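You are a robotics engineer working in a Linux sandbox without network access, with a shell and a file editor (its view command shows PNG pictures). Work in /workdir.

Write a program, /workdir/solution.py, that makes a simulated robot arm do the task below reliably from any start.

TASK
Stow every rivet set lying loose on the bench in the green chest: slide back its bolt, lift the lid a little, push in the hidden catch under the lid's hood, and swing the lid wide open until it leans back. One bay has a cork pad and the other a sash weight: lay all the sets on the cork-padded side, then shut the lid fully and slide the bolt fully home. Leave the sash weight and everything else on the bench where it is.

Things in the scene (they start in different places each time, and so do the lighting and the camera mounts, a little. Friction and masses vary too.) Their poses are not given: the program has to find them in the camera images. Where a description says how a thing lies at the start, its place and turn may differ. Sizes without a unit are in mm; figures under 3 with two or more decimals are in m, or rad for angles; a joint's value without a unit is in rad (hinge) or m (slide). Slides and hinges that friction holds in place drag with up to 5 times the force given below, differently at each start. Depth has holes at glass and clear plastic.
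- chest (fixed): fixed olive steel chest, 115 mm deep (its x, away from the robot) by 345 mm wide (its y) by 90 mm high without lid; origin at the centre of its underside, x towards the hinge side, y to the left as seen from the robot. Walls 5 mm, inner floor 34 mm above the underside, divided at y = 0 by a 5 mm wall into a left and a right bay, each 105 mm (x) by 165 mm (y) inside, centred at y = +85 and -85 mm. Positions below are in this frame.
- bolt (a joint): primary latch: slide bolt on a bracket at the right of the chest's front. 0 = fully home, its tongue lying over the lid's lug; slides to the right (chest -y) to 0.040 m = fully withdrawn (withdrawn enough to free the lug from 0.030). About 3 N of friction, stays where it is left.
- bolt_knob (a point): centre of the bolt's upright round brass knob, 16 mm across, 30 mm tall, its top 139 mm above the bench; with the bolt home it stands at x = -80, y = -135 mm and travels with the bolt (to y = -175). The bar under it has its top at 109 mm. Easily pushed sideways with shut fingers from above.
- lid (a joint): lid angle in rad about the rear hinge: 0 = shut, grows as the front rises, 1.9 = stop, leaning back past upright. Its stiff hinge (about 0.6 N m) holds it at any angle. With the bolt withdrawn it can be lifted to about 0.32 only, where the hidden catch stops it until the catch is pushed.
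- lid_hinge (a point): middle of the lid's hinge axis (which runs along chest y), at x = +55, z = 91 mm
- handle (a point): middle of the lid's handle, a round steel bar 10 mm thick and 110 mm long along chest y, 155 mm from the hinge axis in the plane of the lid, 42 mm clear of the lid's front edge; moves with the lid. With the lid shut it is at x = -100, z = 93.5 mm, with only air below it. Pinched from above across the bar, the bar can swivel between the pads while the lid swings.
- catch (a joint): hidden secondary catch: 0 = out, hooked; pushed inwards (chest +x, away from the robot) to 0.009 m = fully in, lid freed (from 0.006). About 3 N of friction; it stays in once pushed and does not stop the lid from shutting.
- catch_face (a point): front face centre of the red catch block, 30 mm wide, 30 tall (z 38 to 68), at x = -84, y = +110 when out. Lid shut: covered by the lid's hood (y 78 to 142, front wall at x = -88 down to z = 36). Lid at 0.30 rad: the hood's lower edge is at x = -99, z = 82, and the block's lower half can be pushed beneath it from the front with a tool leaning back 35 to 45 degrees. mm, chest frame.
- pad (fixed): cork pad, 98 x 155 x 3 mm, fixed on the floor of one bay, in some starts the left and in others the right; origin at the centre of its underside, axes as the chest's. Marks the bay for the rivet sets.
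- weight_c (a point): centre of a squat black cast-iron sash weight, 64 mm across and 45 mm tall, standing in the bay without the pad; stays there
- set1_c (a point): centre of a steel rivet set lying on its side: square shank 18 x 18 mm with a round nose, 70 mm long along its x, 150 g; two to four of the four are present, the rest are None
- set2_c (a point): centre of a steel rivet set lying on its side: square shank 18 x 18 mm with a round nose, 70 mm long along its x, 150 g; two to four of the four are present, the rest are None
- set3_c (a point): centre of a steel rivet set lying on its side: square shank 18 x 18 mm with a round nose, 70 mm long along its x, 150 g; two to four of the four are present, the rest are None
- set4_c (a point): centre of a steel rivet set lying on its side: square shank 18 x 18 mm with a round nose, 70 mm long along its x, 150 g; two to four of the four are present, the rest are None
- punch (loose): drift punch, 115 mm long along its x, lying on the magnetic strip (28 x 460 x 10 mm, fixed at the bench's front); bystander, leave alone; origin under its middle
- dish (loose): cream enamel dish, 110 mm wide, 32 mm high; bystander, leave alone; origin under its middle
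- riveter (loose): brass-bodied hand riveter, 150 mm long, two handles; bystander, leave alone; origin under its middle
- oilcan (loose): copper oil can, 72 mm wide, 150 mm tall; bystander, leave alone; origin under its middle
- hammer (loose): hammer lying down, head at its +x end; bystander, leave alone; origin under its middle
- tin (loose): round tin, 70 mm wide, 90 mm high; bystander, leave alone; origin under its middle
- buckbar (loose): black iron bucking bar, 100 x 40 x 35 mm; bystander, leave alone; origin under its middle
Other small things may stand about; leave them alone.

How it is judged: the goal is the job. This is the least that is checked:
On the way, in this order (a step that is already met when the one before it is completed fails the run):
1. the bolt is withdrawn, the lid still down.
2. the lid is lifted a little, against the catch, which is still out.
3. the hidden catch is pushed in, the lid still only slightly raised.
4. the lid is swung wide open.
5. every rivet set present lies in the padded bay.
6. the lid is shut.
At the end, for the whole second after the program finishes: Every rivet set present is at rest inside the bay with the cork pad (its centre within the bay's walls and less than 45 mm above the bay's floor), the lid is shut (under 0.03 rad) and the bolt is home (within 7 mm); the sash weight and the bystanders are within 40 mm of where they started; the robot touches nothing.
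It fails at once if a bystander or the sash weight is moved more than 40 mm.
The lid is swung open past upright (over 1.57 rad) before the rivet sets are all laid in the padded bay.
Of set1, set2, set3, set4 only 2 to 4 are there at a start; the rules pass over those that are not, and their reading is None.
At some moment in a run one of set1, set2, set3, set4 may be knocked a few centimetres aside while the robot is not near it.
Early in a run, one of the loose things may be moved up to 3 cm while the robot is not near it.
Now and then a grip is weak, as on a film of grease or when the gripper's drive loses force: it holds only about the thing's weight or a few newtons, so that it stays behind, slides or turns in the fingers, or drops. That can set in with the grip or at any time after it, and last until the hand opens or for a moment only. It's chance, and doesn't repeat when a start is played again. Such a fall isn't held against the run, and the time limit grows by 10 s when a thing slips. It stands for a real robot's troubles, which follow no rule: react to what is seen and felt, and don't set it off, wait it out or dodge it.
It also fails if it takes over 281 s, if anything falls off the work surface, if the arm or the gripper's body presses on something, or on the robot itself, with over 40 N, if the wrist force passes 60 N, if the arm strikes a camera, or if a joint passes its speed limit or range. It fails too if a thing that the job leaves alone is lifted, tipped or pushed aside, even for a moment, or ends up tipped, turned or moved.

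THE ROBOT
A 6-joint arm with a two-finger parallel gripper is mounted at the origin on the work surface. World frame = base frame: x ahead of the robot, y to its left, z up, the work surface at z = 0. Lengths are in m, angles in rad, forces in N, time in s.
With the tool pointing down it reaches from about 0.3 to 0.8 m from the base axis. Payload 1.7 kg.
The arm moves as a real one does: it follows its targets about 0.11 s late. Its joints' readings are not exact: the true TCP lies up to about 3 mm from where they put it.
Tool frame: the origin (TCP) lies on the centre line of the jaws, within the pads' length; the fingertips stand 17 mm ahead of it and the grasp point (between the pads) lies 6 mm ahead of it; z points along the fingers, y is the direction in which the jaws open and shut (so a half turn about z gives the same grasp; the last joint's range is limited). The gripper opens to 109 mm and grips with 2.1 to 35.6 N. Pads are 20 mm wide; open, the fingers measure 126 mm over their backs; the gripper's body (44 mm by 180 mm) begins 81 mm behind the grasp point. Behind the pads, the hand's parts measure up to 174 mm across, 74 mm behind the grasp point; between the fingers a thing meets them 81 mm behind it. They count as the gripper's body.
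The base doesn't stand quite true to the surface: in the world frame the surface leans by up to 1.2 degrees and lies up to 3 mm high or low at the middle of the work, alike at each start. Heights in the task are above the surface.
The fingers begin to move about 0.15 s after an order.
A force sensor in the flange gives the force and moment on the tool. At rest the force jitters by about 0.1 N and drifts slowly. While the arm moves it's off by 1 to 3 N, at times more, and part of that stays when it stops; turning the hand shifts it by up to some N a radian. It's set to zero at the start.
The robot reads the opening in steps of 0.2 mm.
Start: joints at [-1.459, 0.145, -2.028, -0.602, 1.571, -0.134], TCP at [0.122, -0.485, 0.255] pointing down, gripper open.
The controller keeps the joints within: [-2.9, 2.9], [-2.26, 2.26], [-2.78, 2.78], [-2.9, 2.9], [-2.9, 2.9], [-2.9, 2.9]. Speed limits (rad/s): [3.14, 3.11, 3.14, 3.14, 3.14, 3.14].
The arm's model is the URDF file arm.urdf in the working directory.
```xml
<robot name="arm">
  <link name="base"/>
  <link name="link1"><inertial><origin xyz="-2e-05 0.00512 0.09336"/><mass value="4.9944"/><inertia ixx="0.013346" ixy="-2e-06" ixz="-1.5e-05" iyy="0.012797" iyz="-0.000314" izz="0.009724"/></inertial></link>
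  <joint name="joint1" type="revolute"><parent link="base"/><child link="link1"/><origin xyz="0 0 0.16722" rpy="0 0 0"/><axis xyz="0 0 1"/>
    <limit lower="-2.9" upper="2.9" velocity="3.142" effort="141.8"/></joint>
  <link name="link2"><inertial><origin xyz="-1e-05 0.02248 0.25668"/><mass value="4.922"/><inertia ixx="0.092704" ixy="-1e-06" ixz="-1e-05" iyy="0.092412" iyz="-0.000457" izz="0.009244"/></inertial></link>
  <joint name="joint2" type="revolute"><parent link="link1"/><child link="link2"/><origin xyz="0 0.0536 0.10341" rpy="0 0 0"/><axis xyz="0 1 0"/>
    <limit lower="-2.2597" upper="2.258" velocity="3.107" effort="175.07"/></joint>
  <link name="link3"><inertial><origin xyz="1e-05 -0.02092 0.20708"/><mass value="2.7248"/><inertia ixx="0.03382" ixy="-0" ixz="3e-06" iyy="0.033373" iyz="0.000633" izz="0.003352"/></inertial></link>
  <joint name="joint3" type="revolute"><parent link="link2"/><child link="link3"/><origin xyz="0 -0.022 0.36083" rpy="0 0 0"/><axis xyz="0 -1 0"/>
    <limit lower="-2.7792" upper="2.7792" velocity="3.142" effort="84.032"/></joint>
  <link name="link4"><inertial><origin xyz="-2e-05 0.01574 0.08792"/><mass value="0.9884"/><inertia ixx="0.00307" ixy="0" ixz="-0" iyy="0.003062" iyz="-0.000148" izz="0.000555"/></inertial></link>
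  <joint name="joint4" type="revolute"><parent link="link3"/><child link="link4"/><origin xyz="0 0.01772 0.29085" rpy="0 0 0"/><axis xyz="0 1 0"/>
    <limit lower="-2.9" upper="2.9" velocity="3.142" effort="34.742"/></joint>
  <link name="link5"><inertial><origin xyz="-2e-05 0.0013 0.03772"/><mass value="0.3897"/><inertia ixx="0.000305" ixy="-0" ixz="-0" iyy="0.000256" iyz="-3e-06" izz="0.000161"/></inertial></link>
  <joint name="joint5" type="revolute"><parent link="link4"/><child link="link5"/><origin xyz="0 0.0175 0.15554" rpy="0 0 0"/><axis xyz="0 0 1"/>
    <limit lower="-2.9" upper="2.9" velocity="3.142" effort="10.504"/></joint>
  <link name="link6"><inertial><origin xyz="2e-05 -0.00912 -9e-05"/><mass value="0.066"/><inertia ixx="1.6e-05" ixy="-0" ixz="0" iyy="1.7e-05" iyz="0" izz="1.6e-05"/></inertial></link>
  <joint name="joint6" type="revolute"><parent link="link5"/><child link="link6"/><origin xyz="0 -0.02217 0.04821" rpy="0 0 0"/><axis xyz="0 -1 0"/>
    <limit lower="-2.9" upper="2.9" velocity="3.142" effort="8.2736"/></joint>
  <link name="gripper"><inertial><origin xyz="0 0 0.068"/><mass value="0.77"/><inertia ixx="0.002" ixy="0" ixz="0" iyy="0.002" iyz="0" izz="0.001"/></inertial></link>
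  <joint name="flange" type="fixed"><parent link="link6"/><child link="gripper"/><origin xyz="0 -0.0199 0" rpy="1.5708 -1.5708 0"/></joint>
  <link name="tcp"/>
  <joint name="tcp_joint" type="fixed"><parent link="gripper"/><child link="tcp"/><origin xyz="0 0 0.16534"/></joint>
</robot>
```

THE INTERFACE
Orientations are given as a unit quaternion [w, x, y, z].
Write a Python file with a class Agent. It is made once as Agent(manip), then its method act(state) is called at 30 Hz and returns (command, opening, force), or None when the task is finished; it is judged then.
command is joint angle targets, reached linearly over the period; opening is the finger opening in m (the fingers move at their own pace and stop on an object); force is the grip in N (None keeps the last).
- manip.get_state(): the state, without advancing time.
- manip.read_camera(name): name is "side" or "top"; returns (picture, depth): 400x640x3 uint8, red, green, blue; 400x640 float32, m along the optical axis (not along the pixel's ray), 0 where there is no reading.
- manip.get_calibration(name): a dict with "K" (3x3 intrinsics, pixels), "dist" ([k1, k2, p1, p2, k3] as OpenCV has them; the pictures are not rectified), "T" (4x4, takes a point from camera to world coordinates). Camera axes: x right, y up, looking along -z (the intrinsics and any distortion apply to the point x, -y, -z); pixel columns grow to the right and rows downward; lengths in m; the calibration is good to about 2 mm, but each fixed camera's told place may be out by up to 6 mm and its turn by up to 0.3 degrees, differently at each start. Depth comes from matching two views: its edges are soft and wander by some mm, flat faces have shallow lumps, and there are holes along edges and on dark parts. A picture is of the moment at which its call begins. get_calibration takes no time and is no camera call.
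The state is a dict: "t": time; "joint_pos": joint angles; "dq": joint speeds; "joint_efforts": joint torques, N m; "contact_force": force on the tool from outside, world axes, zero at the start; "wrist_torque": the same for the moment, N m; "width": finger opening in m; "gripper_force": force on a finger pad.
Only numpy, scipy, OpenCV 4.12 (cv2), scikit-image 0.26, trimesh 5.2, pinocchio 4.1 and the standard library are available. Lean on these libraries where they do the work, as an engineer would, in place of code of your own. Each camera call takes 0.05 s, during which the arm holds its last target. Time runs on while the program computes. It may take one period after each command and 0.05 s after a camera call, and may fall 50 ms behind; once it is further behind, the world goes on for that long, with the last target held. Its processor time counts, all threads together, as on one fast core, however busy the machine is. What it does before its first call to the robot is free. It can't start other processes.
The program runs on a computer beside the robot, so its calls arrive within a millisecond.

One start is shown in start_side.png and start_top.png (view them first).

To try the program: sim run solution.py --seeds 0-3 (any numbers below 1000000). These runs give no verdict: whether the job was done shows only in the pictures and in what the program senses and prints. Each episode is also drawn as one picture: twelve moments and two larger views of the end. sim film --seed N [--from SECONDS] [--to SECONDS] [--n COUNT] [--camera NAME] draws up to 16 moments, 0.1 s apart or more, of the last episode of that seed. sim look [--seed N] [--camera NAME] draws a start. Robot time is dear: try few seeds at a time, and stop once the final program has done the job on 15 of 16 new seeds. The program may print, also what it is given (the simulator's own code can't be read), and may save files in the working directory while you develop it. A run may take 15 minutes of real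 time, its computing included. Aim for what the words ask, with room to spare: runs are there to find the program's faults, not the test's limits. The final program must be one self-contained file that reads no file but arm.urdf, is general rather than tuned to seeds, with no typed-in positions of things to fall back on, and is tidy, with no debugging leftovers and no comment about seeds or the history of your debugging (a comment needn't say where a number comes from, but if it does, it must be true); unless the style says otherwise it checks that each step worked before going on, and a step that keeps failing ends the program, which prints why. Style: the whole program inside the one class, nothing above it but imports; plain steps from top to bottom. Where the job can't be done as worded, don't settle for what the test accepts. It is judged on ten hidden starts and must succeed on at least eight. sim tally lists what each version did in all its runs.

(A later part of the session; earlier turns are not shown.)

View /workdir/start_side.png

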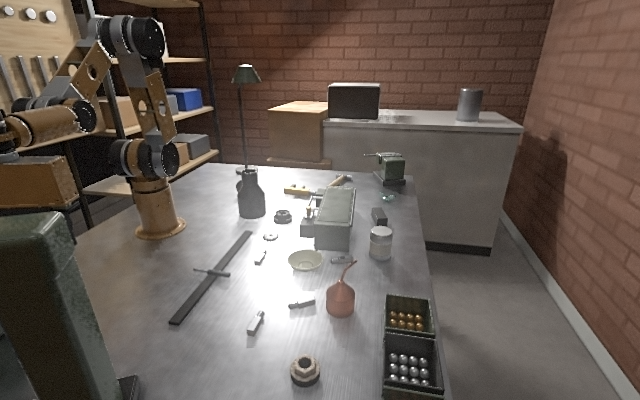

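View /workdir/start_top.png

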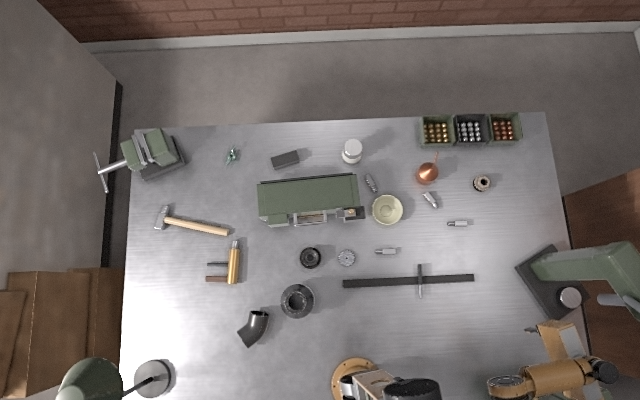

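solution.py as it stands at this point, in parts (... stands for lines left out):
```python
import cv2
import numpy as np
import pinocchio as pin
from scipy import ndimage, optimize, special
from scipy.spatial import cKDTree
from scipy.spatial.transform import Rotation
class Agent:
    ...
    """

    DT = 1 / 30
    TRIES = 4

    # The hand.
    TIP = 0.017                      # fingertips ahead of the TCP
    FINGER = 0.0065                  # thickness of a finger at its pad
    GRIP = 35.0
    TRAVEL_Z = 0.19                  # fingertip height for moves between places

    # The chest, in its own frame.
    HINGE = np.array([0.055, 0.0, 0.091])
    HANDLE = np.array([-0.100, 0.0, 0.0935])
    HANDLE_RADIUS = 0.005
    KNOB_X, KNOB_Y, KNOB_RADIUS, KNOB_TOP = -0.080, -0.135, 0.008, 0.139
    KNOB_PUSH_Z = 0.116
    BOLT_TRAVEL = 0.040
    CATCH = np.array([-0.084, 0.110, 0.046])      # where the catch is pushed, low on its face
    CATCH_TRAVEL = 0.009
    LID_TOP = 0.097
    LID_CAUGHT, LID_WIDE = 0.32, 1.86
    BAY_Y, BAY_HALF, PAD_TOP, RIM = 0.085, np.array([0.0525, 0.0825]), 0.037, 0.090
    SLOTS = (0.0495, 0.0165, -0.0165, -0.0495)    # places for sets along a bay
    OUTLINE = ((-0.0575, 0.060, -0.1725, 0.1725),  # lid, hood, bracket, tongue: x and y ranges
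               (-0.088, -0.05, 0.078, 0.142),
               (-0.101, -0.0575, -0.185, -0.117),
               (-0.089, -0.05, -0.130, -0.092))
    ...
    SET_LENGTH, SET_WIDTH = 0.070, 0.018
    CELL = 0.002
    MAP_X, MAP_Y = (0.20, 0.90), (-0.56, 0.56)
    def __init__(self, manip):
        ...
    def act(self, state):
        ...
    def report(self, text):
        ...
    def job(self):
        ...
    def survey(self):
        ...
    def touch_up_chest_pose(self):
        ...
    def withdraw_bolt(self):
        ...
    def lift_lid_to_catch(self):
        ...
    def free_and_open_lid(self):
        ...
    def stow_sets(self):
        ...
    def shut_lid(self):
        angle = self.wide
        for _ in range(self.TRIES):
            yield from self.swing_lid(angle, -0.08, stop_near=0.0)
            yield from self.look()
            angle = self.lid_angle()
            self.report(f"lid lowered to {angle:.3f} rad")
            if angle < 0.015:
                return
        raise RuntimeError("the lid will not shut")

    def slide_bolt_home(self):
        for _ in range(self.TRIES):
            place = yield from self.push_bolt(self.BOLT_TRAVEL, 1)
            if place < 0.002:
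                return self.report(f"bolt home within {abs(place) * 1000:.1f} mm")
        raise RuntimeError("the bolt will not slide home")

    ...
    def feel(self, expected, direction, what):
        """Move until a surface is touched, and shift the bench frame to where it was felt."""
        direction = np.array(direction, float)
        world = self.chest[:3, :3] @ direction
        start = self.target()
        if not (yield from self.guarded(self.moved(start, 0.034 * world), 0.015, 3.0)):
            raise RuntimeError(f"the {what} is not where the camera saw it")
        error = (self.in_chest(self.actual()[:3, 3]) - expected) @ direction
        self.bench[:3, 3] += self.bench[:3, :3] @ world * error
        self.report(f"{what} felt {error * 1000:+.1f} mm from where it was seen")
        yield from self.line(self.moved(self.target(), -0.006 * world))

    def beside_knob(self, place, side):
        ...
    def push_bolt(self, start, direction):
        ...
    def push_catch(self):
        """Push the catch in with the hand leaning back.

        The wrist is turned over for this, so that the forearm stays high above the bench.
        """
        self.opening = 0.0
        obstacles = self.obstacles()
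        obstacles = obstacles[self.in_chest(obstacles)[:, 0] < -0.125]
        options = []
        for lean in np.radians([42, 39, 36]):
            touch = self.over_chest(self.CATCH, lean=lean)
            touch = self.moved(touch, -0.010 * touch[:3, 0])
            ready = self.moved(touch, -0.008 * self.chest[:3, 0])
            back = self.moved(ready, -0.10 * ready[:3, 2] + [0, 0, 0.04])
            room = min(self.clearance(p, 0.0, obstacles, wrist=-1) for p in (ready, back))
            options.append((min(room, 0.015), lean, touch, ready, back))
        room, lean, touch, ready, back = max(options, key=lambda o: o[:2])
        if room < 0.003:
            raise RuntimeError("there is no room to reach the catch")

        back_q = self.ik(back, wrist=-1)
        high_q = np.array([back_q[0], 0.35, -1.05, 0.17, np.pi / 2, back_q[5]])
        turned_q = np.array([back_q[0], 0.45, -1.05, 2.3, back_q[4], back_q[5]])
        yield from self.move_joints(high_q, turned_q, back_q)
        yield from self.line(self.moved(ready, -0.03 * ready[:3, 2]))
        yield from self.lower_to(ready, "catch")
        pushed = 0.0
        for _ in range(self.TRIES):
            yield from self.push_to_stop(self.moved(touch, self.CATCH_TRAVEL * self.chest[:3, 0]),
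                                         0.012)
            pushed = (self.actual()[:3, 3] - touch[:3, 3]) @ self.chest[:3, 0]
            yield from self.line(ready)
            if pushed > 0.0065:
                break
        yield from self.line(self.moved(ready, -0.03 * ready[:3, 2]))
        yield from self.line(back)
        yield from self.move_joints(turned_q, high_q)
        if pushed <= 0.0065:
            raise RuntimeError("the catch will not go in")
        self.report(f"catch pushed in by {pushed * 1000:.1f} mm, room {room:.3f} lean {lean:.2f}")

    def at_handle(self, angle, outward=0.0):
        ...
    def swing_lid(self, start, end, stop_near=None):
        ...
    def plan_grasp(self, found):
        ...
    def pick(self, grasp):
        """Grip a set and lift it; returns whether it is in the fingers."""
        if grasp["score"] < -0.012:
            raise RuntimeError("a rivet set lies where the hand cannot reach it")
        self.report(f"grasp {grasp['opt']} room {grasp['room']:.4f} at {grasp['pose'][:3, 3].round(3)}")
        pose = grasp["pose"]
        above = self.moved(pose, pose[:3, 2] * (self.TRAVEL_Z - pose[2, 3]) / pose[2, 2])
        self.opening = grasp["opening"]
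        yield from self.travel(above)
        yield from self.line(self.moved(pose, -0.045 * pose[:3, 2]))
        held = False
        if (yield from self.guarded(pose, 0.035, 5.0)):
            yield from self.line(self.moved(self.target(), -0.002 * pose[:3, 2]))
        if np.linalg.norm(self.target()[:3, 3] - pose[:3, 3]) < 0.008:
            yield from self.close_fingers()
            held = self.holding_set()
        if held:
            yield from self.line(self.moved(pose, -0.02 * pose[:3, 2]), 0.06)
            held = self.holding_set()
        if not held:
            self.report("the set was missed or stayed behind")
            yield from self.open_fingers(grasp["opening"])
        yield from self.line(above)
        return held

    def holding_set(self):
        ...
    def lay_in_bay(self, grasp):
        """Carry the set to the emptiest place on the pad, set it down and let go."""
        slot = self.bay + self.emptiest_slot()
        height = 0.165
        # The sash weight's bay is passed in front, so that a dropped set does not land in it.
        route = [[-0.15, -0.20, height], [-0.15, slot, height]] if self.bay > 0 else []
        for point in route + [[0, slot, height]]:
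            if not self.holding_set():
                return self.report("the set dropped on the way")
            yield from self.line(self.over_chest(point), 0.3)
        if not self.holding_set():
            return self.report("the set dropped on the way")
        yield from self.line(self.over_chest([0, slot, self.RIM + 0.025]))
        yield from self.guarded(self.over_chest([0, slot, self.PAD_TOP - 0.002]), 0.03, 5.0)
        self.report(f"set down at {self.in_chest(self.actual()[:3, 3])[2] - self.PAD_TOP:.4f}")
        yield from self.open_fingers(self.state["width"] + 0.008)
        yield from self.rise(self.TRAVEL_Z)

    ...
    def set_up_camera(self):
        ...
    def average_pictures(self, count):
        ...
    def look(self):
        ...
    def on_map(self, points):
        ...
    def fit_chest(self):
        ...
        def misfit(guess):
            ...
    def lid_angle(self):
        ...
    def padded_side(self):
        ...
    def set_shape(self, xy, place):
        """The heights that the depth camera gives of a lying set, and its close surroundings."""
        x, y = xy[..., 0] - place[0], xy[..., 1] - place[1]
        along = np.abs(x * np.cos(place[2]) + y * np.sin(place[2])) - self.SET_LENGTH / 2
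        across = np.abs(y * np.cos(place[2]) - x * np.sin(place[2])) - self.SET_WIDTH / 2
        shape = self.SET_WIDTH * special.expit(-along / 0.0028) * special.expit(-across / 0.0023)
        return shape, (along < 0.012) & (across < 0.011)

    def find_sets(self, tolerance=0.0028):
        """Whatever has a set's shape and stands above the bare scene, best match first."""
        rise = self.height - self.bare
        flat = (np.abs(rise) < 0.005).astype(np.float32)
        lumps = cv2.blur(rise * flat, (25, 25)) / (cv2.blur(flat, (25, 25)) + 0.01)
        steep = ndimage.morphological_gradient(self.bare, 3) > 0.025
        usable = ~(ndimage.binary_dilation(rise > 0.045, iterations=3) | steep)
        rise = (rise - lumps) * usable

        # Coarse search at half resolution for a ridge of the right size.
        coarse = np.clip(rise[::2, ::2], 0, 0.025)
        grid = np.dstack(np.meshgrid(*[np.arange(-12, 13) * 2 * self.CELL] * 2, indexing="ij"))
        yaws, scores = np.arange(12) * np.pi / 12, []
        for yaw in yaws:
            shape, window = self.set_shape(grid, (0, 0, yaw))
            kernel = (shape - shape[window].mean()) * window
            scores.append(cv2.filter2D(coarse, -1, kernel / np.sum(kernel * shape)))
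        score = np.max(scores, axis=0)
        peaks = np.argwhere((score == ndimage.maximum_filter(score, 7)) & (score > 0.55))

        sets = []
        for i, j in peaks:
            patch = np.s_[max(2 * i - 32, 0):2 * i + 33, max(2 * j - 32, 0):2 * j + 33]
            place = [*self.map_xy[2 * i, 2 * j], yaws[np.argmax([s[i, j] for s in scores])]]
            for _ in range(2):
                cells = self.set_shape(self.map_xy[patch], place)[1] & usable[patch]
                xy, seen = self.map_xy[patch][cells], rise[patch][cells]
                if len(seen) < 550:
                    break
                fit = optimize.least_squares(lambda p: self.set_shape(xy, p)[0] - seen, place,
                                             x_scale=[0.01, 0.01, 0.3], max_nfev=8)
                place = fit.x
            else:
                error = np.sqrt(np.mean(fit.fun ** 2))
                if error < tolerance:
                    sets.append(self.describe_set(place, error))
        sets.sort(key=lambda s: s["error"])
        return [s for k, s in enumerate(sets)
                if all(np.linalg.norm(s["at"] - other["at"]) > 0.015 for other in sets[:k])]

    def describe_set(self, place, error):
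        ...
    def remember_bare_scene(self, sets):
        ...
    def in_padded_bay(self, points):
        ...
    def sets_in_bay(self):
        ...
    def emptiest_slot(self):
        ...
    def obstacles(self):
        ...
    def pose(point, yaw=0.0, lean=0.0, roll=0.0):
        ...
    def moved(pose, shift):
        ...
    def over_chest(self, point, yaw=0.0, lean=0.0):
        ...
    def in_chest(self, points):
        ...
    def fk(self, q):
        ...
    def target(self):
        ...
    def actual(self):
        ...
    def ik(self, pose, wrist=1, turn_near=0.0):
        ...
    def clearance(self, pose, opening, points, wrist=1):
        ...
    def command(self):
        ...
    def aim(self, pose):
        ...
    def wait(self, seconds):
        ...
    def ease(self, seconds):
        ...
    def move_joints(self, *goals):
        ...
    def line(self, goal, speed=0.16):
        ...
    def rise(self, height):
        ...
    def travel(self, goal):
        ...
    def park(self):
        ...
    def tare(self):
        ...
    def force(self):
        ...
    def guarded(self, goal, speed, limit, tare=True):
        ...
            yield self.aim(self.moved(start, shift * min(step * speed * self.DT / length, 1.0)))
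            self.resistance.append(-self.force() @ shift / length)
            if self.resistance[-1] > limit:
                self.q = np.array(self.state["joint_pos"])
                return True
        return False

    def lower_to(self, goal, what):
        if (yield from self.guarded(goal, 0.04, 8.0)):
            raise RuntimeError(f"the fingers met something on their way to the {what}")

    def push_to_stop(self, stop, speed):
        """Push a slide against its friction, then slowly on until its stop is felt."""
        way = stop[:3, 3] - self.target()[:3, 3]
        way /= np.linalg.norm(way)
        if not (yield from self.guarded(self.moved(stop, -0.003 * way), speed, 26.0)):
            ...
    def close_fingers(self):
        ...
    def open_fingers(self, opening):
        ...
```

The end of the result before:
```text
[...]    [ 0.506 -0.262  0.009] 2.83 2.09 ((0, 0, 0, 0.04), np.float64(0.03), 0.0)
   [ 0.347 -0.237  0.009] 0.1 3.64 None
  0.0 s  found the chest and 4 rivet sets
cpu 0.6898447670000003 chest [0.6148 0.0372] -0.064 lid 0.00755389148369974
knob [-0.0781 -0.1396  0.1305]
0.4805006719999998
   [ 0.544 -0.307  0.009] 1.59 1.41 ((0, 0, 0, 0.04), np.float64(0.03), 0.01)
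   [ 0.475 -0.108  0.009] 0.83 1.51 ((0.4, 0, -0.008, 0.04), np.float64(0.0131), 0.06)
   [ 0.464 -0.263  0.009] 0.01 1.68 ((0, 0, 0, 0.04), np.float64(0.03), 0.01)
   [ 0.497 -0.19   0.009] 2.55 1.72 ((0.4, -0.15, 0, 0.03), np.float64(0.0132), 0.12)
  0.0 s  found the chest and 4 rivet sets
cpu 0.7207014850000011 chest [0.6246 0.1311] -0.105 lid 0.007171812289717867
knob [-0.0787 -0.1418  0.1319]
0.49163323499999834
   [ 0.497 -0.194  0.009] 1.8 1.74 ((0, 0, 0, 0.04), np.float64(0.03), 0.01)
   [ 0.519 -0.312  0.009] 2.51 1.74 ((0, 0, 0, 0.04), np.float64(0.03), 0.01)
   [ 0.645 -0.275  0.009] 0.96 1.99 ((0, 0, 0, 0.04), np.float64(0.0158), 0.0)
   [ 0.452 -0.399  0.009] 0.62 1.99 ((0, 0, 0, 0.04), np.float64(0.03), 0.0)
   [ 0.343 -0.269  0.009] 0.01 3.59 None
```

```bash
cd /workdir; mkdir -p logs; cat > wrap.txt <<'E'

import pickle, os
Base = Agent
class Agent(Base):
    def __init__(s, m):
        super().__init__(m); s.log=[]; s.nl=0
        s.dir='logs/%d'%round(1e6*m.get_calibration('top')['T'][0,3]); os.makedirs(s.dir,exist_ok=True); print('LOG',s.dir)
    def act(s, st):
        try: r=super().act(st)
        except Exception:
            s.dump(); raise
        if hasattr(s,'chest'):
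            g=s.steps; names=[]
            while g is not None: names.append(g.__name__); g=g.gi_yieldfrom
            s.log.append((st['t'],'/'.join(names[1:]),s.in_chest(s.target()[:3,3]),s.in_chest(s.actual()[:3,3]),(s.force() if hasattr(s,'zero') else np.zeros(3))@s.chest[:3,:3],st['width'],st['gripper_force'],s.q.copy(),st['wrist_torque']))
        if r is None or len(s.log)%900==0: s.dump()
        return r
    def dump(s): pickle.dump(s.log,open(s.dir+'/log.pkl','wb'))
    def look(s):
        yield from super().look()
        d={k:v for k,v in s.__dict__.items() if k in('points','valid','colour','map','height','bare','chest','bench','eye','bay','first_sets','lid_top','map_xy')}
        d['points']=d['points'].astype(np.float32);d['colour']=d['colour'].astype(np.uint8);d['t']=s.state['t']
        pickle.dump(d,open(s.dir+'/look%d.pkl'%s.nl,'wb')); s.nl+=1
E
cat > dev.sh <<'E'
cat solution.py wrap.txt > dev.py; sim run dev.py --seeds $1
E
cat > lg.py <<'E'
import pickle,sys,numpy as np
np.set_printoptions(precision=1,suppress=True,linewidth=200)
L=pickle.load(open('logs/%s/log.pkl'%sys.argv[1],'rb'))
if len(sys.argv)==2:
    p=None
    for i,l in enumerate(L):
        if l[1]!=p:print('%.1f'%l[0],l[1],l[3]*1e3);p=l[1]
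else:
    for l in [l for l in L if float(sys.argv[2])<=l[0]<=float(sys.argv[3])][::int(sys.argv[4])]:print('%.2f'%l[0],l[1][-28:],l[2]*1e3,l[3]*1e3,l[4],'w%.1f g%.1f'%(l[5]*1e3,l[6]))
E
time sh dev.sh 0
```

```text
seed 0: ran (37.64 s, 0.33 s of it while the program computed)
  peaks (forces smoothed over 0.04 s; joint_speed as a share of its limit): {'wrist_N': 29.91, 'joint_speed': 0.61}
  printed:
    LOG logs/320189
      0.3 s  found the chest and 3 rivet sets
      5.0 s  lid felt +3.4 mm from where it was seen
     10.3 s  handle felt -2.6 mm from where it was seen
     15.2 s  knob felt -6.1 mm from where it was seen
    Stopped at 36 s: the bolt will not slide back
seed 0 drawn, picture: /workdir/pics/film_11_0.png
1 run

real	0m27.201s
user	0m0.020s
sys	0m0.012s
```

```bash
cd /workdir; python3 lg.py 320189; python3 lg.py 320189 4.4 5.3 1;python3 lg.py 320189 9.8 10.6 1; python3 lg.py 320189 14.7 15.5 1;  python3 lg.py 320189 18 22.5 2
```

View /workdir/pics/film_11_0.png

```text
0.3 touch_up_chest_pose/travel/move_joints [-401.2 -632.7  241.1]
2.4 touch_up_chest_pose/travel/line [-22.1  -3.3 188.3]
2.9 touch_up_chest_pose/line [-18.6  -0.3 155.7]
3.3 touch_up_chest_pose/feel/guarded/tare/wait [-18.9  -0.6 119.6]
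3.5 touch_up_chest_pose/feel/guarded/tare [-19.3  -0.7 112.9]
3.6 touch_up_chest_pose/feel/guarded [-19.4  -0.7 112.9]
5.0 touch_up_chest_pose/feel/line [-19.9   0.1  97.2]
5.3 touch_up_chest_pose/line [-20.4   0.1  98.1]
7.3 touch_up_chest_pose/lower_to/guarded/tare/wait [-128.1   -0.2  122.9]
7.6 touch_up_chest_pose/lower_to/guarded/tare [-127.7    0.   124.4]
7.7 touch_up_chest_pose/lower_to/guarded [-127.6    0.   124.7]
9.0 touch_up_chest_pose/feel/guarded/tare/wait [-128.    -0.2   80.7]
9.2 touch_up_chest_pose/feel/guarded/tare [-127.8   -0.1   80.9]
9.3 touch_up_chest_pose/feel/guarded [-127.8   -0.1   80.9]
10.3 touch_up_chest_pose/feel/line [-111.5    0.1   81.5]
10.6 touch_up_chest_pose/rise/line [-114.9   -0.7   79.3]
11.2 touch_up_chest_pose/line [-116.5   -0.5  157.8]
12.4 touch_up_chest_pose/lower_to/guarded/tare/wait [ -80.8 -163.5  160.3]
12.7 touch_up_chest_pose/lower_to/guarded/tare [ -80.2 -164.7  160.2]
12.8 touch_up_chest_pose/lower_to/guarded [ -80.1 -165.   160.1]
14.1 touch_up_chest_pose/feel/guarded/tare/wait [ -80.4 -165.8  115.3]
14.3 touch_up_chest_pose/feel/guarded/tare [ -80.2 -165.8  115.4]
14.4 touch_up_chest_pose/feel/guarded [ -80.2 -165.8  115.4]
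15.2 touch_up_chest_pose/feel/line [ -80.4 -149.5  115.3]
15.5 touch_up_chest_pose/rise/line [ -80.3 -151.2  115.3]
15.9 withdraw_bolt/push_bolt/travel/line [ -80.3 -154.6  151.1]
16.3 withdraw_bolt/push_bolt/lower_to/guarded/tare/wait [ -80. -118.  156.]
16.6 withdraw_bolt/push_bolt/lower_to/guarded/tare [ -80.1 -112.3  155.2]
16.7 withdraw_bolt/push_bolt/lower_to/guarded [ -80.  -112.3  155.1]
17.9 withdraw_bolt/push_bolt/push_to_stop/guarded/tare/wait [ -80.4 -112.8  115.2]
18.1 withdraw_bolt/push_bolt/push_to_stop/guarded/tare [ -80.2 -112.5  115.4]
18.2 withdraw_bolt/push_bolt/push_to_stop/guarded [ -80.2 -112.5  115.4]
20.4 withdraw_bolt/push_bolt/line [ -80.1 -154.2  115. ]
20.6 withdraw_bolt/push_bolt/rise/line [ -80.2 -151.1  114.9]
21.1 withdraw_bolt/push_bolt/travel/line [ -80.3 -147.8  155.7]
21.5 withdraw_bolt/push_bolt/lower_to/guarded/tare/wait [ -82.2 -116.6  154.5]
21.8 withdraw_bolt/push_bolt/lower_to/guarded/tare [ -80.6 -111.7  154.6]
21.9 withdraw_bolt/push_bolt/lower_to/guarded [ -80.4 -111.7  154.8]
23.0 withdraw_bolt/push_bolt/push_to_stop/guarded/tare/wait [ -80.4 -112.6  115.3]
23.3 withdraw_bolt/push_bolt/push_to_stop/guarded/tare [ -80.2 -112.6  115.4]
23.4 withdraw_bolt/push_bolt/push_to_stop/guarded [ -80.2 -112.7  115.4]
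25.5 withdraw_bolt/push_bolt/line [ -80.3 -154.5  115.5]
25.7 withdraw_bolt/push_bolt/rise/line [ -80.5 -151.9  115.4]
26.2 withdraw_bolt/push_bolt/travel/line [ -80.2 -148.2  155.8]
26.6 withdraw_bolt/push_bolt/lower_to/guarded/tare/wait [ -82.3 -116.9  154.5]
26.8 withdraw_bolt/push_bolt/lower_to/guarded/tare [ -80.6 -111.8  154.7]
26.9 withdraw_bolt/push_bolt/lower_to/guarded [ -80.4 -111.8  154.9]
28.1 withdraw_bolt/push_bolt/push_to_stop/guarded/tare/wait [ -80.4 -112.6  115.3]
28.4 withdraw_bolt/push_bolt/push_to_stop/guarded/tare [ -80.2 -112.6  115.4]
28.5 withdraw_bolt/push_bolt/push_to_stop/guarded [ -80.2 -112.6  115.4]
30.6 withdraw_bolt/push_bolt/line [ -80.4 -154.5  115.5]
30.9 withdraw_bolt/push_bolt/rise/line [ -80.6 -152.   115.4]
31.3 withdraw_bolt/push_bolt/travel/line [ -80.3 -148.5  155.8]
31.7 withdraw_bolt/push_bolt/lower_to/guarded/tare/wait [ -82.3 -116.9  154.5]
32.0 withdraw_bolt/push_bolt/lower_to/guarded/tare [ -80.6 -111.8  154.7]
32.1 withdraw_bolt/push_bolt/lower_to/guarded [ -80.4 -111.9  154.9]
33.3 withdraw_bolt/push_bolt/push_to_stop/guarded/tare/wait [ -80.4 -112.6  115.3]
33.5 withdraw_bolt/push_bolt/push_to_stop/guarded/tare [ -80.2 -112.6  115.4]
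33.6 withdraw_bolt/push_bolt/push_to_stop/guarded [ -80.2 -112.6  115.4]
35.6 withdraw_bolt/push_bolt/line [ -80.3 -154.4  115.7]
35.9 withdraw_bolt/push_bolt/rise/line [ -80.5 -152.   115.6]
36.3  [ -80.2 -148.3  155.8]
4.41 h_up_chest_pose/feel/guarded [-20.   0. 101.] [-20.   -0.  103.1] [ 0.4  0.3 -0.6] w0.4 g0.0
4.44 h_up_chest_pose/feel/guarded [-20.    0.  100.5] [-20.    0.  102.6] [ 1.1 -0.2 -0.5] w0.4 g0.0
4.47 h_up_chest_pose/feel/guarded [-20.   0. 100.] [-20.    0.1 102. ] [ 1.3  0.3 -0.4] w0.4 g0.0
4.51 h_up_chest_pose/feel/guarded [-20.    0.   99.5] [-20.    0.1 101.5] [ 1.2 -0.4  0. ] w0.4 g0.0
4.54 h_up_chest_pose/feel/guarded [-20.   0.  99.] [-20.    0.1 101. ] [1.1 0.1 0.3] w0.4 g0.0
4.58 h_up_chest_pose/feel/guarded [-20.    0.   98.5] [-20.    0.1 100.5] [ 1.  -0.  -0.1] w0.4 g0.0
4.61 h_up_chest_pose/feel/guarded [-20.   0.  98.] [-20.    0.1 100. ] [0.7 0.1 0.4] w0.4 g0.0
4.64 h_up_chest_pose/feel/guarded [-20.    0.   97.5] [-20.    0.1  99.5] [ 0.9 -0.3  0.1] w0.4 g0.0
4.67 h_up_chest_pose/feel/guarded [-20.   0.  97.] [-20.    0.1  99. ] [ 0.5 -0.2 -0.1] w0.4 g0.0
4.71 h_up_chest_pose/feel/guarded [-20.    0.   96.5] [-20.    0.1  98.5] [ 0.7 -0.3  0.7] w0.4 g0.0
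4.74 h_up_chest_pose/feel/guarded [-20.   0.  96.] [-20.    0.1  98. ] [ 0.8 -0.3  0.4] w0.4 g0.0
4.78 h_up_chest_pose/feel/guarded [-20.    0.   95.5] [-20.    0.1  97.5] [ 0.7 -0.7  0.2] w0.4 g0.0
4.81 h_up_chest_pose/feel/guarded [-20.   0.  95.] [-20.    0.1  97. ] [ 0.6 -0.5 -0. ] w0.4 g0.0
4.84 h_up_chest_pose/feel/guarded [-20.    0.   94.5] [-20.    0.1  96.5] [ 0.8 -0.1  0.2] w0.4 g0.0
4.88 h_up_chest_pose/feel/guarded [-20.   0.  94.] [-20.    0.1  96. ] [ 0.8 -0.5 -0.1] w0.4 g0.0
4.91 h_up_chest_pose/feel/guarded [-20.    0.   93.5] [-20.    0.1  95.5] [ 1.2 -0.1 -0.1] w0.4 g0.0
4.94 h_up_chest_pose/feel/guarded [-20.   0.  93.] [-20.    0.1  95. ] [1.  0.3 0.1] w0.4 g0.0
4.97 h_up_chest_pose/feel/guarded [-20.    0.   92.5] [-20.    0.1  94.5] [ 0.6 -0.3 -0.6] w0.4 g0.0
5.01 h_up_chest_pose/feel/guarded [-20.   0.  92.] [-20.    0.1  94. ] [-0.2 -0.4  2.2] w0.4 g2.0
5.04 ouch_up_chest_pose/feel/line [-19.9   0.1  97.3] [-19.9   0.1  97.2] [-16.9  -4.   20.9] w0.4 g10.7
5.08 ouch_up_chest_pose/feel/line [-19.9   0.1  97.9] [-19.9   0.1  97.2] [-20.2  -5.7  24.8] w0.6 g12.6
5.11 ouch_up_chest_pose/feel/line [-19.9   0.1  98.9] [-19.9   0.1  97.2] [-18.2  -5.6  23.7] w0.6 g11.8
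5.14 ouch_up_chest_pose/feel/line [-19.9   0.1 100.2] [-19.9   0.1  97.2] [-18.   -5.5  23.2] w0.6 g11.7
5.17 ouch_up_chest_pose/feel/line [-19.9   0.1 101.6] [-19.9   0.1  97.2] [-17.8  -5.6  23. ] w0.6 g11.6
5.21 ouch_up_chest_pose/feel/line [-19.9   0.1 102.6] [-19.9   0.1  97.3] [-11.3  -4.4  11.8] w0.6 g6.2
5.24 ouch_up_chest_pose/feel/line [-19.9   0.1 103.1] [-19.8   0.2  97.6] [ 0.5 -0.2 -0.2] w0.4 g0.0
5.28 ouch_up_chest_pose/feel/line [-19.9   0.1 103.2] [-20.    0.2  97.9] [ 0.8 -0.7 -0.2] w0.4 g0.0
9.81 h_up_chest_pose/feel/guarded [-120.    -0.    81.5] [-122.1    1.1   82.6] [ 0.4 -0.4 -0.2] w0.4 g0.0
9.84 h_up_chest_pose/feel/guarded [-119.5   -0.    81.5] [-121.7    1.2   82.4] [0.6 0.2 0.2] w0.4 g0.0
9.88 h_up_chest_pose/feel/guarded [-119.    -0.    81.5] [-121.3    1.3   82.2] [ 0.2  0.3 -0.1] w0.4 g0.0
9.91 h_up_chest_pose/feel/guarded [-118.5   -0.    81.5] [-120.8    1.3   82. ] [0.1 0.3 0.1] w0.4 g0.0
9.94 h_up_chest_pose/feel/guarded [-118.    -0.    81.5] [-120.3    1.2   81.9] [0.1 0.3 0. ] w0.4 g0.0
9.97 h_up_chest_pose/feel/guarded [-117.5   -0.    81.5] [-119.8    1.1   81.8] [-0.6 -0.2  0.2] w0.4 g0.0
10.01 h_up_chest_pose/feel/guarded [-117.    -0.    81.5] [-119.3    1.    81.8] [-0.5  0.1 -0.7] w0.4 g0.0
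10.04 h_up_chest_pose/feel/guarded [-116.5   -0.    81.5] [-118.7    0.8   81.7] [-0.5  0.7 -0.5] w0.4 g0.0
10.07 h_up_chest_pose/feel/guarded [-116.    -0.    81.5] [-118.2    0.7   81.7] [-0.2  1.  -0.4] w0.4 g0.0
10.11 h_up_chest_pose/feel/guarded [-115.5   -0.    81.5] [-117.6    0.5   81.6] [0.  0.9 0.2] w0.4 g0.0
10.14 h_up_chest_pose/feel/guarded [-115.    -0.    81.5] [-117.1    0.4   81.6] [ 0.5  1.5 -0.5] w0.4 g0.0
10.18 h_up_chest_pose/feel/guarded [-114.5   -0.    81.5] [-116.6    0.3   81.6] [ 0.6  1.1 -0.3] w0.4 g0.0
10.21 h_up_chest_pose/feel/guarded [-114.    -0.    81.5] [-116.     0.2   81.6] [-0.1  0.8 -0.7] w0.4 g0.0
10.24 h_up_chest_pose/feel/guarded [-113.5   -0.    81.5] [-115.5    0.2   81.6] [-0.1  0.9 -0.2] w0.4 g0.0
10.28 h_up_chest_pose/feel/guarded [-113.    -0.    81.5] [-115.     0.1   81.6] [ 0.2 -0.2 -0.5] w0.4 g0.0
10.31 h_up_chest_pose/feel/guarded [-112.5   -0.    81.5] [-114.5    0.1   81.6] [ 0.5 -0.  -0.4] w0.4 g0.0
10.34 ouch_up_chest_pose/feel/line [-111.6    0.1   81.5] [-111.5    0.1   81.5] [-4.6 -0.   2.2] w0.4 g2.5
10.38 ouch_up_chest_pose/feel/line [-112.1    0.1   81.5] [-111.4    0.1   81.3] [-12.1  -0.5  11.6] w0.4 g6.2
10.41 ouch_up_chest_pose/feel/line [-113.2    0.1   81.5] [-111.4    0.1   81.3] [-13.7  -0.7  12.9] w0.4 g6.8
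10.44 ouch_up_chest_pose/feel/line [-114.5    0.1   81.5] [-111.4    0.1   81.3] [-13.6  -0.4  13.1] w0.4 g6.9
10.47 ouch_up_chest_pose/feel/line [-115.8    0.1   81.5] [-111.4    0.1   81.3] [-13.5  -0.7  13.1] w0.4 g6.9
10.51 ouch_up_chest_pose/feel/line [-116.9    0.1   81.5] [-111.6    0.    81.2] [-3.9  1.4  4.6] w0.4 g2.1
10.54 ouch_up_chest_pose/feel/line [-117.4    0.1   81.5] [-112.3   -0.2   80.7] [1.  0.7 0.4] w0.4 g0.0
10.57 ouch_up_chest_pose/feel/line [-117.5    0.1   81.5] [-113.5   -0.5   79.9] [ 0.6  0.4 -0. ] w0.4 g0.0
14.71 h_up_chest_pose/feel/guarded [ -80. -161.  116.] [ -80.2 -164.   115.4] [ 0.  -0.5 -0.6] w0.4 g0.0
14.74 h_up_chest_pose/feel/guarded [ -80.  -160.5  116. ] [ -80.2 -163.4  115.4] [ 0.1 -0.8 -0.8] w0.4 g0.0
14.78 h_up_chest_pose/feel/guarded [ -80. -160.  116.] [ -80.2 -162.7  115.4] [ 0.6 -0.5 -0.1] w0.4 g0.0
14.81 h_up_chest_pose/feel/guarded [ -80.  -159.5  116. ] [ -80.3 -162.1  115.4] [ 0.7 -0.4  0.2] w0.4 g0.0
14.84 h_up_chest_pose/feel/guarded [ -80. -159.  116.] [ -80.3 -161.4  115.4] [ 0.1 -0.8 -0.7] w0.4 g0.0
14.88 h_up_chest_pose/feel/guarded [ -80.  -158.5  116. ] [ -80.3 -160.8  115.4] [ 0.7 -1.5 -0.7] w0.4 g0.0
14.91 h_up_chest_pose/feel/guarded [ -80. -158.  116.] [ -80.3 -160.2  115.3] [ 0.3 -1.5 -0.9] w0.4 g0.0
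14.94 h_up_chest_pose/feel/guarded [ -80.  -157.5  116. ] [ -80.3 -159.7  115.3] [ 0.4 -1.3 -0.6] w0.4 g0.0
14.97 h_up_chest_pose/feel/guarded [ -80. -157.  116.] [ -80.3 -159.1  115.3] [ 0.2 -0.6 -0.6] w0.4 g0.0
15.01 h_up_chest_pose/feel/guarded [ -80.  -156.5  116. ] [ -80.3 -158.6  115.3] [-0.  -1.1 -0.6] w0.4 g0.0
15.04 h_up_chest_pose/feel/guarded [ -80. -156.  116.] [ -80.3 -158.   115.3] [-0.2 -1.1 -0.5] w0.4 g0.0
15.07 h_up_chest_pose/feel/guarded [ -80.  -155.5  116. ] [ -80.3 -157.5  115.3] [ 0.  -1.1  0.1] w0.4 g0.0
15.11 h_up_chest_pose/feel/guarded [ -80. -155.  116.] [ -80.3 -157.   115.3] [-0.1 -0.9  0.1] w0.4 g0.0
15.14 h_up_chest_pose/feel/guarded [ -80.  -154.5  116. ] [ -80.4 -156.5  115.3] [-0.8 -1.1 -0.3] w0.4 g0.0
15.18 h_up_chest_pose/feel/guarded [ -80. -154.  116.] [ -80.4 -156.   115.3] [-0.2 -1.2  0. ] w0.4 g0.0
15.21 ouch_up_chest_pose/feel/line [ -80.4 -149.6  115.3] [ -80.4 -149.5  115.3] [-0.1 -3.9  0.6] w0.4 g1.2
15.24 ouch_up_chest_pose/feel/line [ -80.4 -150.1  115.3] [ -80.4 -149.4  115.4] [ 0.5 -7.4  1.4] w0.4 g3.2
15.28 ouch_up_chest_pose/feel/line [ -80.4 -151.2  115.3] [ -80.4 -149.4  115.4] [ 0.5 -7.8  1.4] w0.4 g3.1
15.31 ouch_up_chest_pose/feel/line [ -80.4 -152.5  115.3] [ -80.4 -149.4  115.4] [ 0.4 -7.7  1.4] w0.4 g3.2
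15.34 ouch_up_chest_pose/feel/line [ -80.4 -153.8  115.3] [ -80.4 -149.4  115.4] [ 0.3 -7.7  1.4] w0.4 g3.2
15.38 ouch_up_chest_pose/feel/line [ -80.4 -154.9  115.3] [ -80.4 -149.5  115.3] [ 0.6 -5.2  0.8] w0.4 g1.9
15.41 ouch_up_chest_pose/feel/line [ -80.4 -155.4  115.3] [ -80.4 -149.7  115.3] [ 0.1 -1.3  0. ] w0.4 g0.0
15.44 ouch_up_chest_pose/feel/line [ -80.4 -155.5  115.3] [ -80.3 -150.3  115.3] [ 0.3 -1.  -0.1] w0.4 g0.0
15.47 ouch_up_chest_pose/rise/line [ -80.4 -155.5  115.5] [ -80.3 -151.2  115.3] [-0.2 -1.  -0.4] w0.4 g0.0
18.01 sh_to_stop/guarded/tare/wait [ -80.  -112.5  116. ] [ -80.2 -112.8  115.4] [-0.5  0.2  0.9] w0.4 g0.0
18.07 sh_to_stop/guarded/tare/wait [ -80.  -112.5  116. ] [ -80.2 -112.7  115.4] [-0.3  0.7  0.9] w0.4 g0.0
18.14 lt/push_to_stop/guarded/tare [ -80.  -112.5  116. ] [ -80.2 -112.5  115.4] [-0.4  0.4  1. ] w0.4 g0.0
18.21 lt/push_to_stop/guarded/tare [ -80.  -112.5  116. ] [ -80.2 -112.5  115.4] [-0.7  0.4  0.5] w0.4 g0.0
18.27 sh_bolt/push_to_stop/guarded [ -80.  -114.5  116. ] [ -80.2 -112.5  115.4] [-0.1 -0.   0. ] w0.4 g0.0
18.34 sh_bolt/push_to_stop/guarded [ -80.  -116.5  116. ] [ -80.2 -112.5  115.4] [ 0.1 -0.2  0.1] w0.4 g0.0
18.41 sh_bolt/push_to_stop/guarded [ -80.  -118.5  116. ] [ -80.2 -112.8  115.4] [0.1 0.1 0.6] w0.4 g0.0
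18.48 sh_bolt/push_to_stop/guarded [ -80.  -120.5  116. ] [ -80.4 -114.4  115.2] [ 0.4  0.1 -0.2] w0.4 g0.0
18.54 sh_bolt/push_to_stop/guarded [ -80.  -122.5  116. ] [ -80.4 -116.4  115.1] [-0.4  6.9  1.4] w0.4 g3.3
18.61 sh_bolt/push_to_stop/guarded [ -80.  -124.5  116. ] [ -80.3 -117.6  115.1] [-2.5  9.6  2.9] w0.4 g4.7
18.68 sh_bolt/push_to_stop/guarded [ -80.  -126.5  116. ] [ -80.3 -119.4  115. ] [-3.3  9.8  4.8] w0.4 g4.7
18.74 sh_bolt/push_to_stop/guarded [ -80.  -128.5  116. ] [ -80.3 -121.4  115. ] [-4.7  9.   5.7] w0.4 g4.7
18.81 sh_bolt/push_to_stop/guarded [ -80.  -130.5  116. ] [ -80.3 -123.4  115. ] [-2.5 10.4  4.1] w0.4 g4.7
18.88 sh_bolt/push_to_stop/guarded [ -80.  -132.5  116. ] [ -80.3 -125.4  115. ] [-2.4  9.3  3.7] w0.4 g4.7
18.94 sh_bolt/push_to_stop/guarded [ -80.  -134.5  116. ] [ -80.3 -127.4  115. ] [-2.   9.1  4.1] w0.4 g4.7
19.01 sh_bolt/push_to_stop/guarded [ -80.  -136.5  116. ] [ -80.3 -129.4  115. ] [-3.   8.5  3.6] w0.4 g4.7
19.07 sh_bolt/push_to_stop/guarded [ -80.  -138.5  116. ] [ -80.3 -131.4  115. ] [-2.8  8.5  3.6] w0.4 g4.7
19.14 sh_bolt/push_to_stop/guarded [ -80.  -140.5  116. ] [ -80.2 -133.4  115. ] [-3.   9.1  4.2] w0.4 g4.7
19.21 sh_bolt/push_to_stop/guarded [ -80.  -142.5  116. ] [ -80.2 -135.4  115. ] [-3.2  9.9  4.5] w0.4 g4.7
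19.27 sh_bolt/push_to_stop/guarded [ -80.  -144.5  116. ] [ -80.2 -137.4  115. ] [-3.2  9.5  3.9] w0.4 g4.7
19.34 sh_bolt/push_to_stop/guarded [ -80.  -146.5  116. ] [ -80.2 -139.4  115. ] [-3.5  8.8  3. ] w0.4 g4.7
19.41 sh_bolt/push_to_stop/guarded [ -80.  -148.5  116. ] [ -80.2 -141.4  115. ] [-3.   9.1  3.5] w0.4 g4.7
19.48 sh_bolt/push_to_stop/guarded [ -80.  -150.5  116. ] [ -80.2 -143.4  115. ] [-3.   9.4  4.1] w0.4 g4.7
19.54 sh_bolt/push_to_stop/guarded [ -80.  -152.5  116. ] [ -80.2 -145.4  115. ] [-2.2  9.6  4.8] w0.4 g4.7
19.61 sh_bolt/push_to_stop/guarded [ -80.  -154.5  116. ] [ -80.2 -147.4  115. ] [-2.1 10.6  4.1] w0.4 g4.7
19.68 sh_bolt/push_to_stop/guarded [ -80.  -156.5  116. ] [ -80.2 -149.4  115. ] [-3.2  9.9  4.5] w0.4 g4.7
19.74 sh_bolt/push_to_stop/guarded [ -80.  -157.5  116. ] [ -80.2 -151.4  115. ] [-3.3  9.4  4.8] w0.4 g4.7
19.81 sh_bolt/push_to_stop/guarded [ -80.  -157.5  116. ] [ -80.2 -153.3  115. ] [-2.6  8.8  4.2] w0.4 g4.7
19.88 sh_bolt/push_to_stop/guarded [ -80.  -157.5  116. ] [ -80.1 -154.   115. ] [-3.8 11.7  4.8] w0.4 g6.1
19.94 sh_bolt/push_to_stop/guarded [ -80.  -157.8  116. ] [ -80.2 -154.   115. ] [-3.4 12.4  5.5] w0.4 g6.2
20.01 sh_bolt/push_to_stop/guarded [ -80.  -158.3  116. ] [ -80.2 -154.   115. ] [-3.6 12.4  5.4] w0.4 g6.2
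20.07 sh_bolt/push_to_stop/guarded [ -80.  -158.8  116. ] [ -80.2 -154.   115. ] [-3.6 13.5  5.7] w0.4 g6.6
20.14 sh_bolt/push_to_stop/guarded [ -80.  -159.4  116. ] [ -80.1 -154.1  115. ] [-4.7 14.9  6.3] w0.4 g7.5
20.21 sh_bolt/push_to_stop/guarded [ -80.  -159.9  116. ] [ -80.1 -154.1  115. ] [-5.7 17.1  6.8] w0.4 g8.4
20.27 sh_bolt/push_to_stop/guarded [ -80.  -160.4  116. ] [ -80.1 -154.1  115. ] [-4.9 18.2  8. ] w0.4 g9.3
20.34 sh_bolt/push_to_stop/guarded [ -80. -161.  116.] [ -80.1 -154.2  115. ] [-5.7 20.   8.8] w0.4 g10.2
20.41 withdraw_bolt/push_bolt/line [ -80.1 -153.5  115. ] [ -80.1 -154.2  115. ] [-6.9 21.5  9.4] w0.4 g10.9
20.48 withdraw_bolt/push_bolt/line [ -80.1 -150.7  115. ] [ -80.2 -154.2  114.8] [-0.2 12.4  1.8] w0.4 g6.4
20.54 withdraw_bolt/push_bolt/line [ -80.1 -147.9  115. ] [ -80.2 -153.7  114.9] [-0.1  2.3  1.7] w0.4 g1.5
20.61 withdraw_bolt/push_bolt/line [ -80.1 -147.2  115. ] [ -80.2 -152.2  114.9] [ 0.8 -0.3 -0.6] w0.4 g0.0
20.68 raw_bolt/push_bolt/rise/line [ -80.1 -147.2  116. ] [ -80.2 -150.1  114.9] [ 0.6 -0.5 -0.9] w0.4 g0.0
20.74 raw_bolt/push_bolt/rise/line [ -80.1 -147.2  121.5] [ -80.2 -148.8  114.9] [-0.4 -0.6 -0.4] w0.4 g0.0
20.81 raw_bolt/push_bolt/rise/line [ -80.1 -147.2  131.5] [ -80.2 -148.3  115.9] [-0.4 -1.1  0.4] w0.4 g0.0
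20.88 raw_bolt/push_bolt/rise/line [ -80.1 -147.2  143.4] [ -82.7 -147.9  118.7] [ 0.1 -0.9 -1.9] w0.4 g0.0
20.94 raw_bolt/push_bolt/rise/line [ -80.1 -147.2  153.5] [ -83.3 -147.7  127.2] [-1.  -1.8 -1.7] w0.4 g0.0
21.01 raw_bolt/push_bolt/rise/line [ -80.1 -147.2  159. ] [ -82.2 -147.7  139.5] [-1.3  0.1 -1.1] w0.4 g0.0
21.07 raw_bolt/push_bolt/rise/line [ -80.1 -147.2  160. ] [ -80.8 -147.8  151.3] [ 1.2 -0.8  0.3] w0.4 g0.0
21.14 w_bolt/push_bolt/travel/line [ -80.1 -146.   159.8] [ -79.9 -147.8  158.7] [-0.   0.5  0.7] w0.4 g0.0
21.21 w_bolt/push_bolt/travel/line [ -80.1 -139.9  159. ] [ -80.1 -147.7  160.6] [-0.2 -0.8  0.9] w0.4 g0.0
21.27 w_bolt/push_bolt/travel/line [ -80.1 -129.9  157.5] [ -80.5 -145.7  160.2] [-0.2 -0.7 -0.2] w0.4 g0.0
21.34 w_bolt/push_bolt/travel/line [ -80.  -119.8  156. ] [ -80.7 -139.6  159.6] [ 0.4 -1.9  1. ] w0.4 g0.0
21.41 w_bolt/push_bolt/travel/line [ -80.  -113.7  155.2] [ -81.5 -130.2  157.4] [0.1 1.  0.3] w0.4 g0.0
21.48 w_bolt/push_bolt/travel/line [ -80.  -112.5  155. ] [ -82.2 -120.4  155.1] [-0.4 -0.8  0.1] w0.4 g0.0
21.54 t/lower_to/guarded/tare/wait [ -80.  -112.5  155. ] [ -82.  -113.9  154.1] [-0.9  0.1  0. ] w0.4 g0.0
21.61 t/lower_to/guarded/tare/wait [ -80.  -112.5  155. ] [ -81.5 -111.7  153.9] [-0.  -0.4 -0.9] w0.4 g0.0
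21.68 t/lower_to/guarded/tare/wait [ -80.  -112.5  155. ] [ -81.  -111.7  154.3] [-0.2 -0.7 -1. ] w0.4 g0.0
21.74 t/lower_to/guarded/tare/wait [ -80.  -112.5  155. ] [ -80.7 -111.7  154.6] [-0.1 -0.5 -0.7] w0.4 g0.0
21.81 h_bolt/lower_to/guarded/tare [ -80.  -112.5  155. ] [ -80.5 -111.7  154.7] [ 0.1 -0.2 -0.7] w0.4 g0.0
21.88 t/push_bolt/lower_to/guarded [ -80.  -112.5  153.7] [ -80.4 -111.7  154.8] [-0.1 -0.3 -0.1] w0.4 g0.0
21.94 t/push_bolt/lower_to/guarded [ -80.  -112.5  151. ] [ -80.1 -111.8  155. ] [-0.2  0.4  0.7] w0.4 g0.0
22.01 t/push_bolt/lower_to/guarded [ -80.  -112.5  148.3] [ -79.  -111.8  154.8] [-0.7  0.5  0.7] w0.4 g0.0
22.07 t/push_bolt/lower_to/guarded [ -80.  -112.5  145.7] [ -77.7 -111.9  153.4] [-0.4 -0.3  1.2] w0.4 g0.0
22.14 t/push_bolt/lower_to/guarded [ -80.  -112.5  143. ] [ -77.4 -111.9  150.7] [0.4 0.1 0.5] w0.4 g0.0
22.21 t/push_bolt/lower_to/guarded [ -80.  -112.5  140.3] [ -78.2 -111.9  147. ] [-0.2  0.3 -0.2] w0.4 g0.0
22.27 t/push_bolt/lower_to/guarded [ -80.  -112.5  137.7] [ -79.  -111.9  143.5] [-0.8  0.   0.8] w0.4 g0.0
22.34 t/push_bolt/lower_to/guarded [ -80.  -112.5  135. ] [ -79.3 -111.9  140.6] [0.  0.3 0.5] w0.4 g0.0
22.41 t/push_bolt/lower_to/guarded [ -80.  -112.5  132.3] [ -79.5 -112.1  137.8] [0.  0.2 0.7] w0.4 g0.0
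22.48 t/push_bolt/lower_to/guarded [ -80.  -112.5  129.7] [ -79.6 -112.3  135.1] [-0.2 -0.1  0.7] w0.4 g0.0
```

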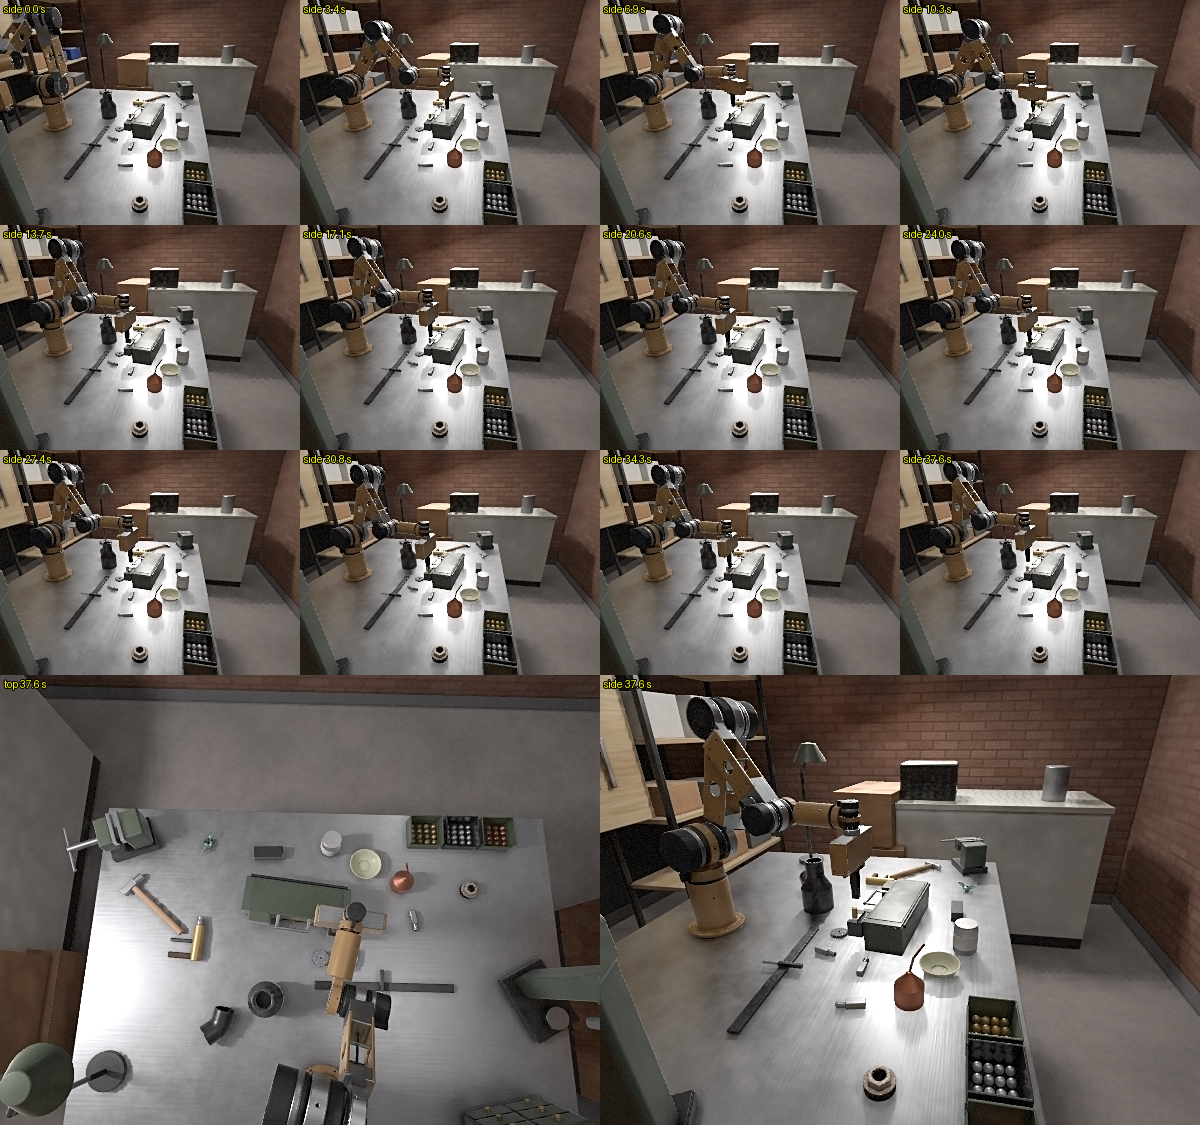

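```bash
cd /workdir; python3 - <<'E'
s=open('solution.py').read()
def R(a,b,n=1):
    global s
    assert a in s,a
    s=s.replace(a,b)
R("FINGER = 0.0065 ","FINGER = 0.0085 ")
R("0.034 * world), 0.015, 3.0)","0.034 * world), 0.010, 3.0)")
R('''    def lower_to(self, goal, what):
        if (yield from self.guarded(goal, 0.04, 8.0)):''','''    def lower_to(self, goal, what):
        """Come in along the fingers, the last stretch slowly enough to stop on a touch."""
        yield from self.line(self.moved(goal, -0.027 * goal[:3, 2]))
        if (yield from self.guarded(goal, 0.018, 6.0)):''')
R('''        yield from self.line(self.moved(ready, -0.03 * ready[:3, 2]))
        yield from self.lower_to(ready''','''        yield from self.line(self.moved(ready, -0.04 * ready[:3, 2]))
        yield from self.lower_to(ready''')
R('''        yield from self.line(self.moved(ready, -0.03 * ready[:3, 2]))
        yield from self.line(back)''','''        yield from self.line(self.moved(ready, -0.04 * ready[:3, 2]))
        yield from self.line(back)''')
R("self.moved(pose, -0.045 * pose[:3, 2])","self.moved(pose, -0.028 * pose[:3, 2])")
R("self.guarded(pose, 0.035, 5.0)","self.guarded(pose, 0.015, 4.0)")
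R("[0, slot, self.RIM + 0.025]","[0, slot, self.RIM - 0.005]")
R("self.PAD_TOP - 0.002]), 0.03, 5.0)","self.PAD_TOP - 0.002]), 0.014, 4.0)")
R("if angle < 0.015:","if angle < 0.018:")
R("if place < 0.002:","if place < 0.003:")
R("tolerance=0.0028","tolerance=0.0029")
open('solution.py','w').write(s)
E
time sh dev.sh 0
```

```text
seed 0: ran (136.86 s, 0.64 s of it while the program computed)
  peaks (forces smoothed over 0.04 s; joint_speed as a share of its limit): {'wrist_N': 28.2, 'joint_speed': 0.69}
  printed:
    LOG logs/320189
      0.3 s  found the chest and 3 rivet sets
      5.7 s  lid felt +3.4 mm from where it was seen
     12.3 s  handle felt -0.5 mm from where it was seen
     18.4 s  knob felt -3.9 mm from where it was seen
     25.5 s  bolt withdrawn by 37.6 mm
     36.9 s  lid lifted to 0.337 rad
     52.1 s  catch pushed in by 9.8 mm, room 0.015 lean 0.73
     64.7 s  lid swung to 1.904 rad
     64.7 s  redness -0.011 0.071
     64.7 s  0.0 sets' bulk in the bay, 3 loose
     64.7 s  grasp (0, 0, 0, 0.04) room 0.0300 at [ 0.542 -0.159  0.004]
     77.3 s  set down at 0.0038
     80.1 s  1.0 sets' bulk in the bay, 2 loose
     80.1 s  grasp (0, 0, 0, 0.04) room 0.0300 at [ 0.552 -0.303  0.004]
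     92.6 s  set down at 0.0037
     95.3 s  2.1 sets' bulk in the bay, 1 loose
     95.3 s  grasp (0, 0, 0, 0.04) room 0.0246 at [ 0.383 -0.098  0.004]
    107.7 s  set down at 0.0041
    110.3 s  3.1 sets' bulk in the bay, 0 loose
    125.3 s  lid lowered to 0.006 rad
    133.8 s  bolt home within 2.7 mm
    135.6 s  done
seed 0 drawn, picture: /workdir/pics/film_12_0.png
1 run

real	1m54.613s
user	0m0.032s
sys	0m0.004s
```

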